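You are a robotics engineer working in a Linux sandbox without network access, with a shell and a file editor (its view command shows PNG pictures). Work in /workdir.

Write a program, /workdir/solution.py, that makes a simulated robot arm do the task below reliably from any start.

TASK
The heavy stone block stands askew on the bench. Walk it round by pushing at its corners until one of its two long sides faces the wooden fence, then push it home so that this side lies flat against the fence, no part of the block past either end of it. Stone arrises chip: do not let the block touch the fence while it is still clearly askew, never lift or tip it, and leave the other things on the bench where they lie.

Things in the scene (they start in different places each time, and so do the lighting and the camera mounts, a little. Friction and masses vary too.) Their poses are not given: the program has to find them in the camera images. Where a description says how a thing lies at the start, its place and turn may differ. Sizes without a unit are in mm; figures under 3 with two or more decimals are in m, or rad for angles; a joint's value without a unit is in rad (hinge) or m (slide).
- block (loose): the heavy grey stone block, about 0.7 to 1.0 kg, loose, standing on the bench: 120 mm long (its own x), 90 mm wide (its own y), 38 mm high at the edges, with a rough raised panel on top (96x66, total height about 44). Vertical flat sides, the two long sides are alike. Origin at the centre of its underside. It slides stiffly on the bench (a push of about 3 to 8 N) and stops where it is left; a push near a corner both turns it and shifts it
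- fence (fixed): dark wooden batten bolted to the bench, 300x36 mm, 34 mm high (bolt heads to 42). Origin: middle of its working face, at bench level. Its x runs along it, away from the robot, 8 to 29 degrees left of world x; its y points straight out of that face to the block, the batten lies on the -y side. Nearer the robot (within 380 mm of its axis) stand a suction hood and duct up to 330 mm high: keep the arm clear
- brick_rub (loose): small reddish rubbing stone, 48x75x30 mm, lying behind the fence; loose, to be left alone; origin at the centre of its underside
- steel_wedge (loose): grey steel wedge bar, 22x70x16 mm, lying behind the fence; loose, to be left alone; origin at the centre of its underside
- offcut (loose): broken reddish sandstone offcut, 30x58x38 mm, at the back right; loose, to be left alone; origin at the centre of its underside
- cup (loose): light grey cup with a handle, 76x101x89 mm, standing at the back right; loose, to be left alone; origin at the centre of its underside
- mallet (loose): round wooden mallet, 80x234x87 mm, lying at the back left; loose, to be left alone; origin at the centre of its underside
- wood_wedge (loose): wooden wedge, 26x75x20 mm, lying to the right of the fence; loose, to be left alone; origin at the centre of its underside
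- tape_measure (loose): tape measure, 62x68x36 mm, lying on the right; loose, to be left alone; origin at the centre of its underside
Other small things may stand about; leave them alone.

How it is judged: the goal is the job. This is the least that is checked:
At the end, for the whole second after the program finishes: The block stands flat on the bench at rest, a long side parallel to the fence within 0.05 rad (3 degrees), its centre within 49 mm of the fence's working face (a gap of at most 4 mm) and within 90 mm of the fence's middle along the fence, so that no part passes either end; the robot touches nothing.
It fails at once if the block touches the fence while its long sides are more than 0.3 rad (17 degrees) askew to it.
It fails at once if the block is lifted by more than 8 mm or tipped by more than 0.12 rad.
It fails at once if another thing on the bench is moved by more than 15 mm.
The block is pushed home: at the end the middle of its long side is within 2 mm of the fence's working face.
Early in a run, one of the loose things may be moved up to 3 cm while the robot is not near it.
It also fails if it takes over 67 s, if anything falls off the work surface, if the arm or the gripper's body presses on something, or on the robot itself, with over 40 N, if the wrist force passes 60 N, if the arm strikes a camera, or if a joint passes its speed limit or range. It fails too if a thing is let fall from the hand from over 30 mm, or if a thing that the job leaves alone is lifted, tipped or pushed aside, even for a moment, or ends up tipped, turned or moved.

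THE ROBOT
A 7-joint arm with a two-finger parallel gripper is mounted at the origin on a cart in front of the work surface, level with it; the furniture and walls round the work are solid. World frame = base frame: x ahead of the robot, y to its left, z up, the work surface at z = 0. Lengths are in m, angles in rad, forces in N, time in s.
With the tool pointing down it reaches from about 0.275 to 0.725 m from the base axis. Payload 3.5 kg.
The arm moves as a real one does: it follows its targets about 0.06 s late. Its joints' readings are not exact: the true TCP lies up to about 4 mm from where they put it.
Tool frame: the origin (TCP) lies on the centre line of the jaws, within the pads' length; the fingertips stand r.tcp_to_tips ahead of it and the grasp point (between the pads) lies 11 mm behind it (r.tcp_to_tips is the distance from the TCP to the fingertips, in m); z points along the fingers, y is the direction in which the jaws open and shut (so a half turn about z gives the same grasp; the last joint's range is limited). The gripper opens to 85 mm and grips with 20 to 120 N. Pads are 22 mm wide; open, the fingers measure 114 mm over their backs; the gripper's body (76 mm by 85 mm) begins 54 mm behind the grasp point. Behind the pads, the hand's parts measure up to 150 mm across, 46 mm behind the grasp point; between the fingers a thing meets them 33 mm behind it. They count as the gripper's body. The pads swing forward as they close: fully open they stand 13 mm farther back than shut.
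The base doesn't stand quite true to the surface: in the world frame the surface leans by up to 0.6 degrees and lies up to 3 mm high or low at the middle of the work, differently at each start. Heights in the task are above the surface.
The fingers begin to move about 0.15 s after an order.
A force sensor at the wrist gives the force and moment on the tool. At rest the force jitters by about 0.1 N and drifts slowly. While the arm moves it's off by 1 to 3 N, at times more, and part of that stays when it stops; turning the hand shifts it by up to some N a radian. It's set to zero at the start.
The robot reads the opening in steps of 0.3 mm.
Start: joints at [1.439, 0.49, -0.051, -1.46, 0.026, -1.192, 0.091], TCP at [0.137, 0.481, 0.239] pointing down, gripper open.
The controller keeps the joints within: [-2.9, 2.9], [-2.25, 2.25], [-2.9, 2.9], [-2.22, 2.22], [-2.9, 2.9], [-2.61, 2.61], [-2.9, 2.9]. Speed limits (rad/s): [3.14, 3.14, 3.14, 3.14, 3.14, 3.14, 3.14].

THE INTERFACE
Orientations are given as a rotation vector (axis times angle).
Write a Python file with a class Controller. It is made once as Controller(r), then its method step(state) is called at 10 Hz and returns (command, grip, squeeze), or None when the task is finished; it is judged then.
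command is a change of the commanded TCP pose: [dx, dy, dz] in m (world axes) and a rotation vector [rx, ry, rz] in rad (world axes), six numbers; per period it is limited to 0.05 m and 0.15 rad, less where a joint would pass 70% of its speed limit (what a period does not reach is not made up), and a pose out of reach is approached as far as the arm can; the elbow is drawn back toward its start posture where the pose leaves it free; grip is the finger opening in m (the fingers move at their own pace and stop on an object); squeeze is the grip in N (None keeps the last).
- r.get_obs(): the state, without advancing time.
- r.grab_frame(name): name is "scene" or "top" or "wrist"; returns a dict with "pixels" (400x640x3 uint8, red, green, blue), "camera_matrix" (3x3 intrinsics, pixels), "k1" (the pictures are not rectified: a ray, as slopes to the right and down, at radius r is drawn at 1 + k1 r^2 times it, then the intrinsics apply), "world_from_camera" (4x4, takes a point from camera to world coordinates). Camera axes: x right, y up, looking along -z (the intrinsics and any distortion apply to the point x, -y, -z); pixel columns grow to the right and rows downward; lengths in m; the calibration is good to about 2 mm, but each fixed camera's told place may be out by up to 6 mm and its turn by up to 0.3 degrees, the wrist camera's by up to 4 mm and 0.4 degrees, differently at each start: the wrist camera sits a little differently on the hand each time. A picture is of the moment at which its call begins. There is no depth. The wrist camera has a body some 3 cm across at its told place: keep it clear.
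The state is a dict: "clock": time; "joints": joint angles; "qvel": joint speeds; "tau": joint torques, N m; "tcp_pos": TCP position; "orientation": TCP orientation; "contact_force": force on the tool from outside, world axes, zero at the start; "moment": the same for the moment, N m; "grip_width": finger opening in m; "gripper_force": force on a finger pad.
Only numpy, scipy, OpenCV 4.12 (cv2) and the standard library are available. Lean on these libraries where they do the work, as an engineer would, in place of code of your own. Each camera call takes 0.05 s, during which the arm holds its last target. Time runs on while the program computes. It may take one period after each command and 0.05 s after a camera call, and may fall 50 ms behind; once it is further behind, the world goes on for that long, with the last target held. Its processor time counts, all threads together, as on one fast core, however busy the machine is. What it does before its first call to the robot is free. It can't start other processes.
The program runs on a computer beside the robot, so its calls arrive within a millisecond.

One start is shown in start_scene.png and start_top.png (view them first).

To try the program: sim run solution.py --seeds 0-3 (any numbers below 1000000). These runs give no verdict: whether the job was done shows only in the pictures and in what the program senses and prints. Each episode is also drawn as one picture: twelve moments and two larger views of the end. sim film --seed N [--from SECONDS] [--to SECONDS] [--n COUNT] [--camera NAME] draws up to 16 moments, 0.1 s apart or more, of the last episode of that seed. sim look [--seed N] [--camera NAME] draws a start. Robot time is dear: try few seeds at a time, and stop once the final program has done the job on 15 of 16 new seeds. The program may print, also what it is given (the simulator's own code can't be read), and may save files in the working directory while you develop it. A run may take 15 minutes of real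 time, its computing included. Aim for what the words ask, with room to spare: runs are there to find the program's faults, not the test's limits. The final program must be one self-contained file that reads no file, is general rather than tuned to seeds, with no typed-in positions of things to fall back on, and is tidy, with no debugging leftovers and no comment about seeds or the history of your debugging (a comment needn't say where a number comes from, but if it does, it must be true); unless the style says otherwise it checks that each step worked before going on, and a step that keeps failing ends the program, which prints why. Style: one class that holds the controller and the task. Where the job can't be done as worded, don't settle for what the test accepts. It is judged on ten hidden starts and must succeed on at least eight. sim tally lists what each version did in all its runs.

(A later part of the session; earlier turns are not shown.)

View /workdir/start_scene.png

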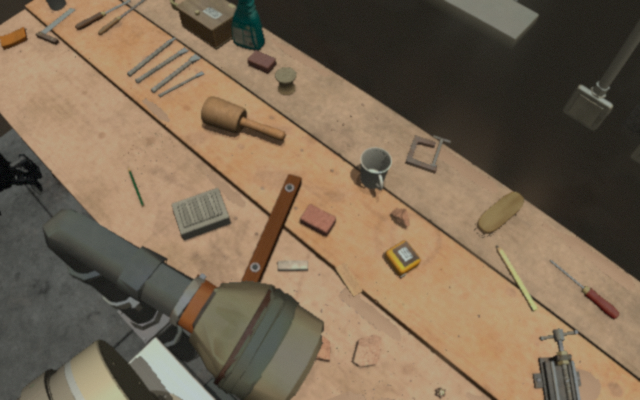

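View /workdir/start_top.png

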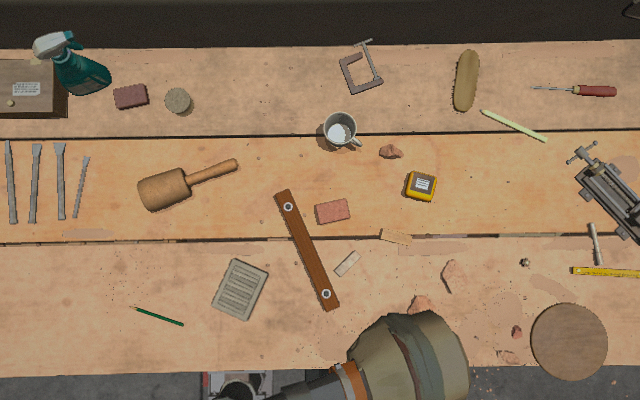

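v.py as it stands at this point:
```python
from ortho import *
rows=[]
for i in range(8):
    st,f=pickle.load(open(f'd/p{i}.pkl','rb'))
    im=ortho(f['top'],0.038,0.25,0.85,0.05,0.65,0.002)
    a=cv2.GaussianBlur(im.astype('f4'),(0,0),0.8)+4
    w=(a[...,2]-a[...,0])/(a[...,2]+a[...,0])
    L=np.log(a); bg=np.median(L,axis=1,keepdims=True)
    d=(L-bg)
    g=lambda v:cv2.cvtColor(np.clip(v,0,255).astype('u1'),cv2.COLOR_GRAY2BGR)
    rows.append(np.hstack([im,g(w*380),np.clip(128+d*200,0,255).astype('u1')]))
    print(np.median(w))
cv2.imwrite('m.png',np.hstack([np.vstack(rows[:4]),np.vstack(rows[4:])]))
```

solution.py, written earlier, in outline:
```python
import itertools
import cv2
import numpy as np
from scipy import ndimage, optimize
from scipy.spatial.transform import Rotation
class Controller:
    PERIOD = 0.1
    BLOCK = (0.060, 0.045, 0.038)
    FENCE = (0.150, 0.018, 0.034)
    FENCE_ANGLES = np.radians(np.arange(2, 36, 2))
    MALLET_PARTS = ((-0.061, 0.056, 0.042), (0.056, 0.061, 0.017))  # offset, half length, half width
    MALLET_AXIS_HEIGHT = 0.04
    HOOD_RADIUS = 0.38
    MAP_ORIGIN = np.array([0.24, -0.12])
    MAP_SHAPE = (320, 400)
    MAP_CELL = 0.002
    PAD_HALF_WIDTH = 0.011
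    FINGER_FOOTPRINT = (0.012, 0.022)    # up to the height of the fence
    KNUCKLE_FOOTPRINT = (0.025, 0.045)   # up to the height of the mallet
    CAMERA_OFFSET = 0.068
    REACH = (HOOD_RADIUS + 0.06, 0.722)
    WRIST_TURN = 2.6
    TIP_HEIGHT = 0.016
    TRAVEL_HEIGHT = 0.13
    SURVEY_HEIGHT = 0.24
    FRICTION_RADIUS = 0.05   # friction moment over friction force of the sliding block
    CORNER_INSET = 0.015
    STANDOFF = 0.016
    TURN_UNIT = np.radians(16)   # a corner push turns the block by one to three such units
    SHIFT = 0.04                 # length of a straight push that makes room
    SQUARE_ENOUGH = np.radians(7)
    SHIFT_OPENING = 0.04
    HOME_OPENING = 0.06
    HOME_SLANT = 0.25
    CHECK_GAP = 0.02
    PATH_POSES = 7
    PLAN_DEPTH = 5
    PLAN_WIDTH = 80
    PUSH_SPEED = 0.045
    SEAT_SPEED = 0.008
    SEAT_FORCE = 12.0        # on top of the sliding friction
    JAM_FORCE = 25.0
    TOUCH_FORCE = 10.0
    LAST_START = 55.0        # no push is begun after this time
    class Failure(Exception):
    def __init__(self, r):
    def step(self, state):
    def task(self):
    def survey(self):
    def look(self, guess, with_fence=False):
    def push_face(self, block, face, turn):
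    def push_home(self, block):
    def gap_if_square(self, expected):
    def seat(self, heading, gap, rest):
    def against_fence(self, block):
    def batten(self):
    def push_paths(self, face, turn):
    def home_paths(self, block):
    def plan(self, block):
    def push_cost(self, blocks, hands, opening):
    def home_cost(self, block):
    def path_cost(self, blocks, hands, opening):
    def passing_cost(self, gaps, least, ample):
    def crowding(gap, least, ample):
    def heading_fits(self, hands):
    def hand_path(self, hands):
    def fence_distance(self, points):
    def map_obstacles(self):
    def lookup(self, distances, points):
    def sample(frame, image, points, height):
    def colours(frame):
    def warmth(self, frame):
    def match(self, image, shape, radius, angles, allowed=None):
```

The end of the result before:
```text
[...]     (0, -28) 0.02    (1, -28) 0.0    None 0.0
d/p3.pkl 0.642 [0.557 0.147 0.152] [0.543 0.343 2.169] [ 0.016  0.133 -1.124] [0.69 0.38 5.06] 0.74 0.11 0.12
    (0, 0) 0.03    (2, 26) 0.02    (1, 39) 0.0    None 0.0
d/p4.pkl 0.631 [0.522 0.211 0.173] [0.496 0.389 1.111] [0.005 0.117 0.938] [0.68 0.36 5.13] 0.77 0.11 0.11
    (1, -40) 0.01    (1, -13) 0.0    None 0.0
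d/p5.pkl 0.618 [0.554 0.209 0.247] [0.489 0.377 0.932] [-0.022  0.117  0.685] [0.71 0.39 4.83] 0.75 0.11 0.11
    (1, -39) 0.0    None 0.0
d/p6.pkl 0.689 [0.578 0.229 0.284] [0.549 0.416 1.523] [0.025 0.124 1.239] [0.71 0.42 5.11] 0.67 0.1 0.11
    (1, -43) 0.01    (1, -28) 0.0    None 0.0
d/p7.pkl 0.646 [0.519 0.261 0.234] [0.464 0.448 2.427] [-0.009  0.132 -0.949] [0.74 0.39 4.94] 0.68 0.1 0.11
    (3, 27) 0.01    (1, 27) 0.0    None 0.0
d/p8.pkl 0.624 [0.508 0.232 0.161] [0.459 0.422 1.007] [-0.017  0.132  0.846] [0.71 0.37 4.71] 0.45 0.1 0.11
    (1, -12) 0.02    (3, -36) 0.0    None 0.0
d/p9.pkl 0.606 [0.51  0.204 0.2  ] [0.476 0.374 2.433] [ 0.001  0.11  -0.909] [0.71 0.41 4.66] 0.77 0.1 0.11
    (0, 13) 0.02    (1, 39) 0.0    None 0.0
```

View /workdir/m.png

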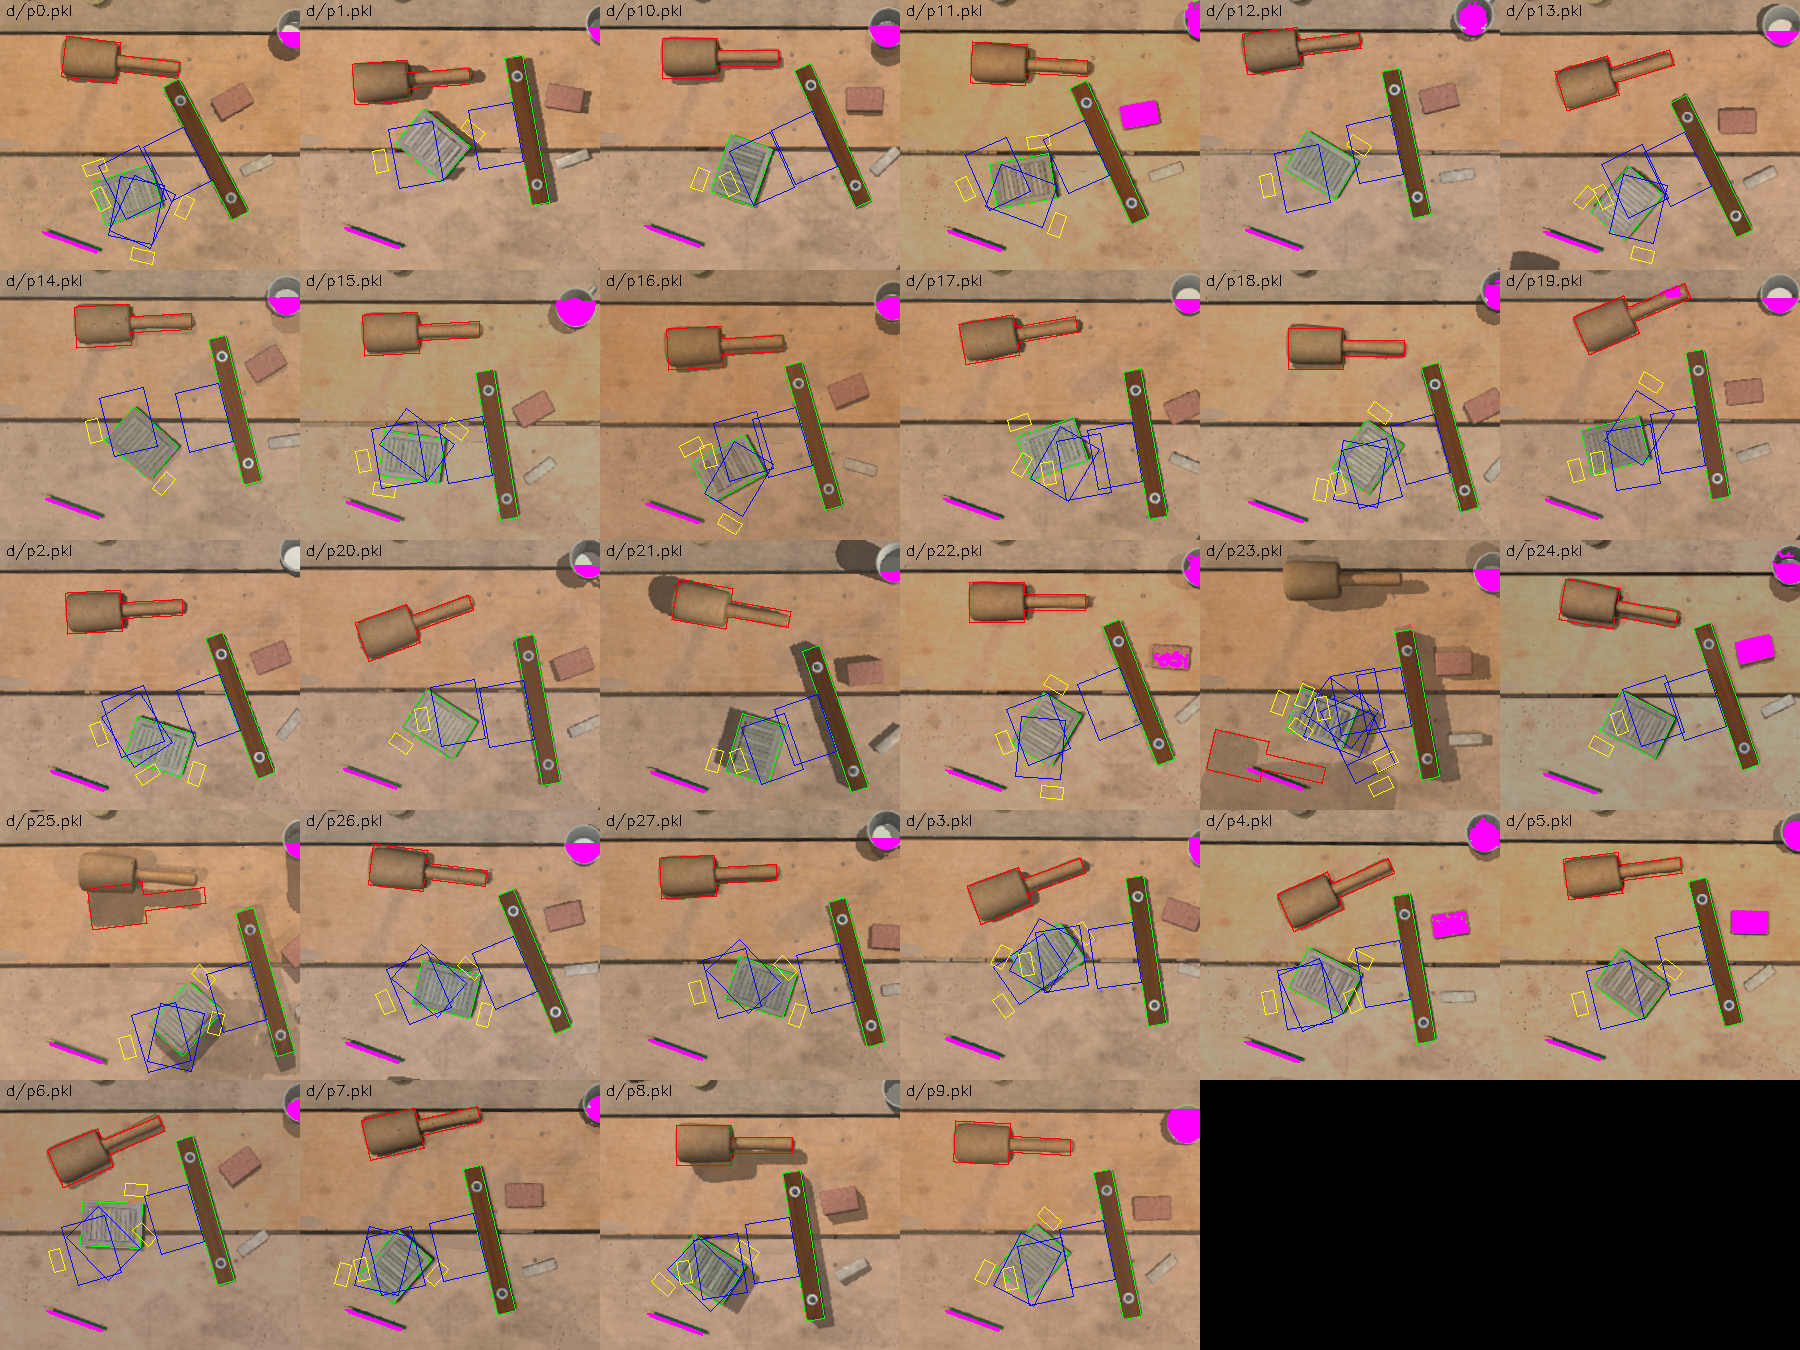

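```bash
cd /workdir; cat > v.py <<'E'
import pickle,numpy as np,cv2
from scipy import ndimage
from solution import Controller
class R: tcp_to_tips=0.008
c=Controller(R()); rows=[]
for i in (23,25,8,21,1,10,5):
    top=pickle.load(open(f'd/p{i}.pkl','rb'))[1]['top']
    col=np.nan_to_num(c.sample(top,c.colours(top),c.cells,.04),nan=255)
    r,g,b=cv2.split(np.log(col))
    w=r-b; w=w-np.median(w,axis=1,keepdims=True)
    w2=r-g; w2=w2-np.median(w2,axis=1,keepdims=True)
    gm=ndimage.gaussian_gradient_magnitude(g,1.2)
    G=lambda v:cv2.cvtColor(np.clip(v,0,255).astype('u1'),cv2.COLOR_GRAY2BGR)
    rows.append(np.hstack([x[::-1,::-1][10:170,30:280] for x in (col[...,::-1].clip(0,255).astype('u1'),G(128+w*900),G(128+w2*1800),G(gm*8000))]))
cv2.imwrite('m.png',cv2.resize(np.vstack(rows),None,fx=1.4,fy=1.4))
E
python3 v.py
```

View /workdir/m.png

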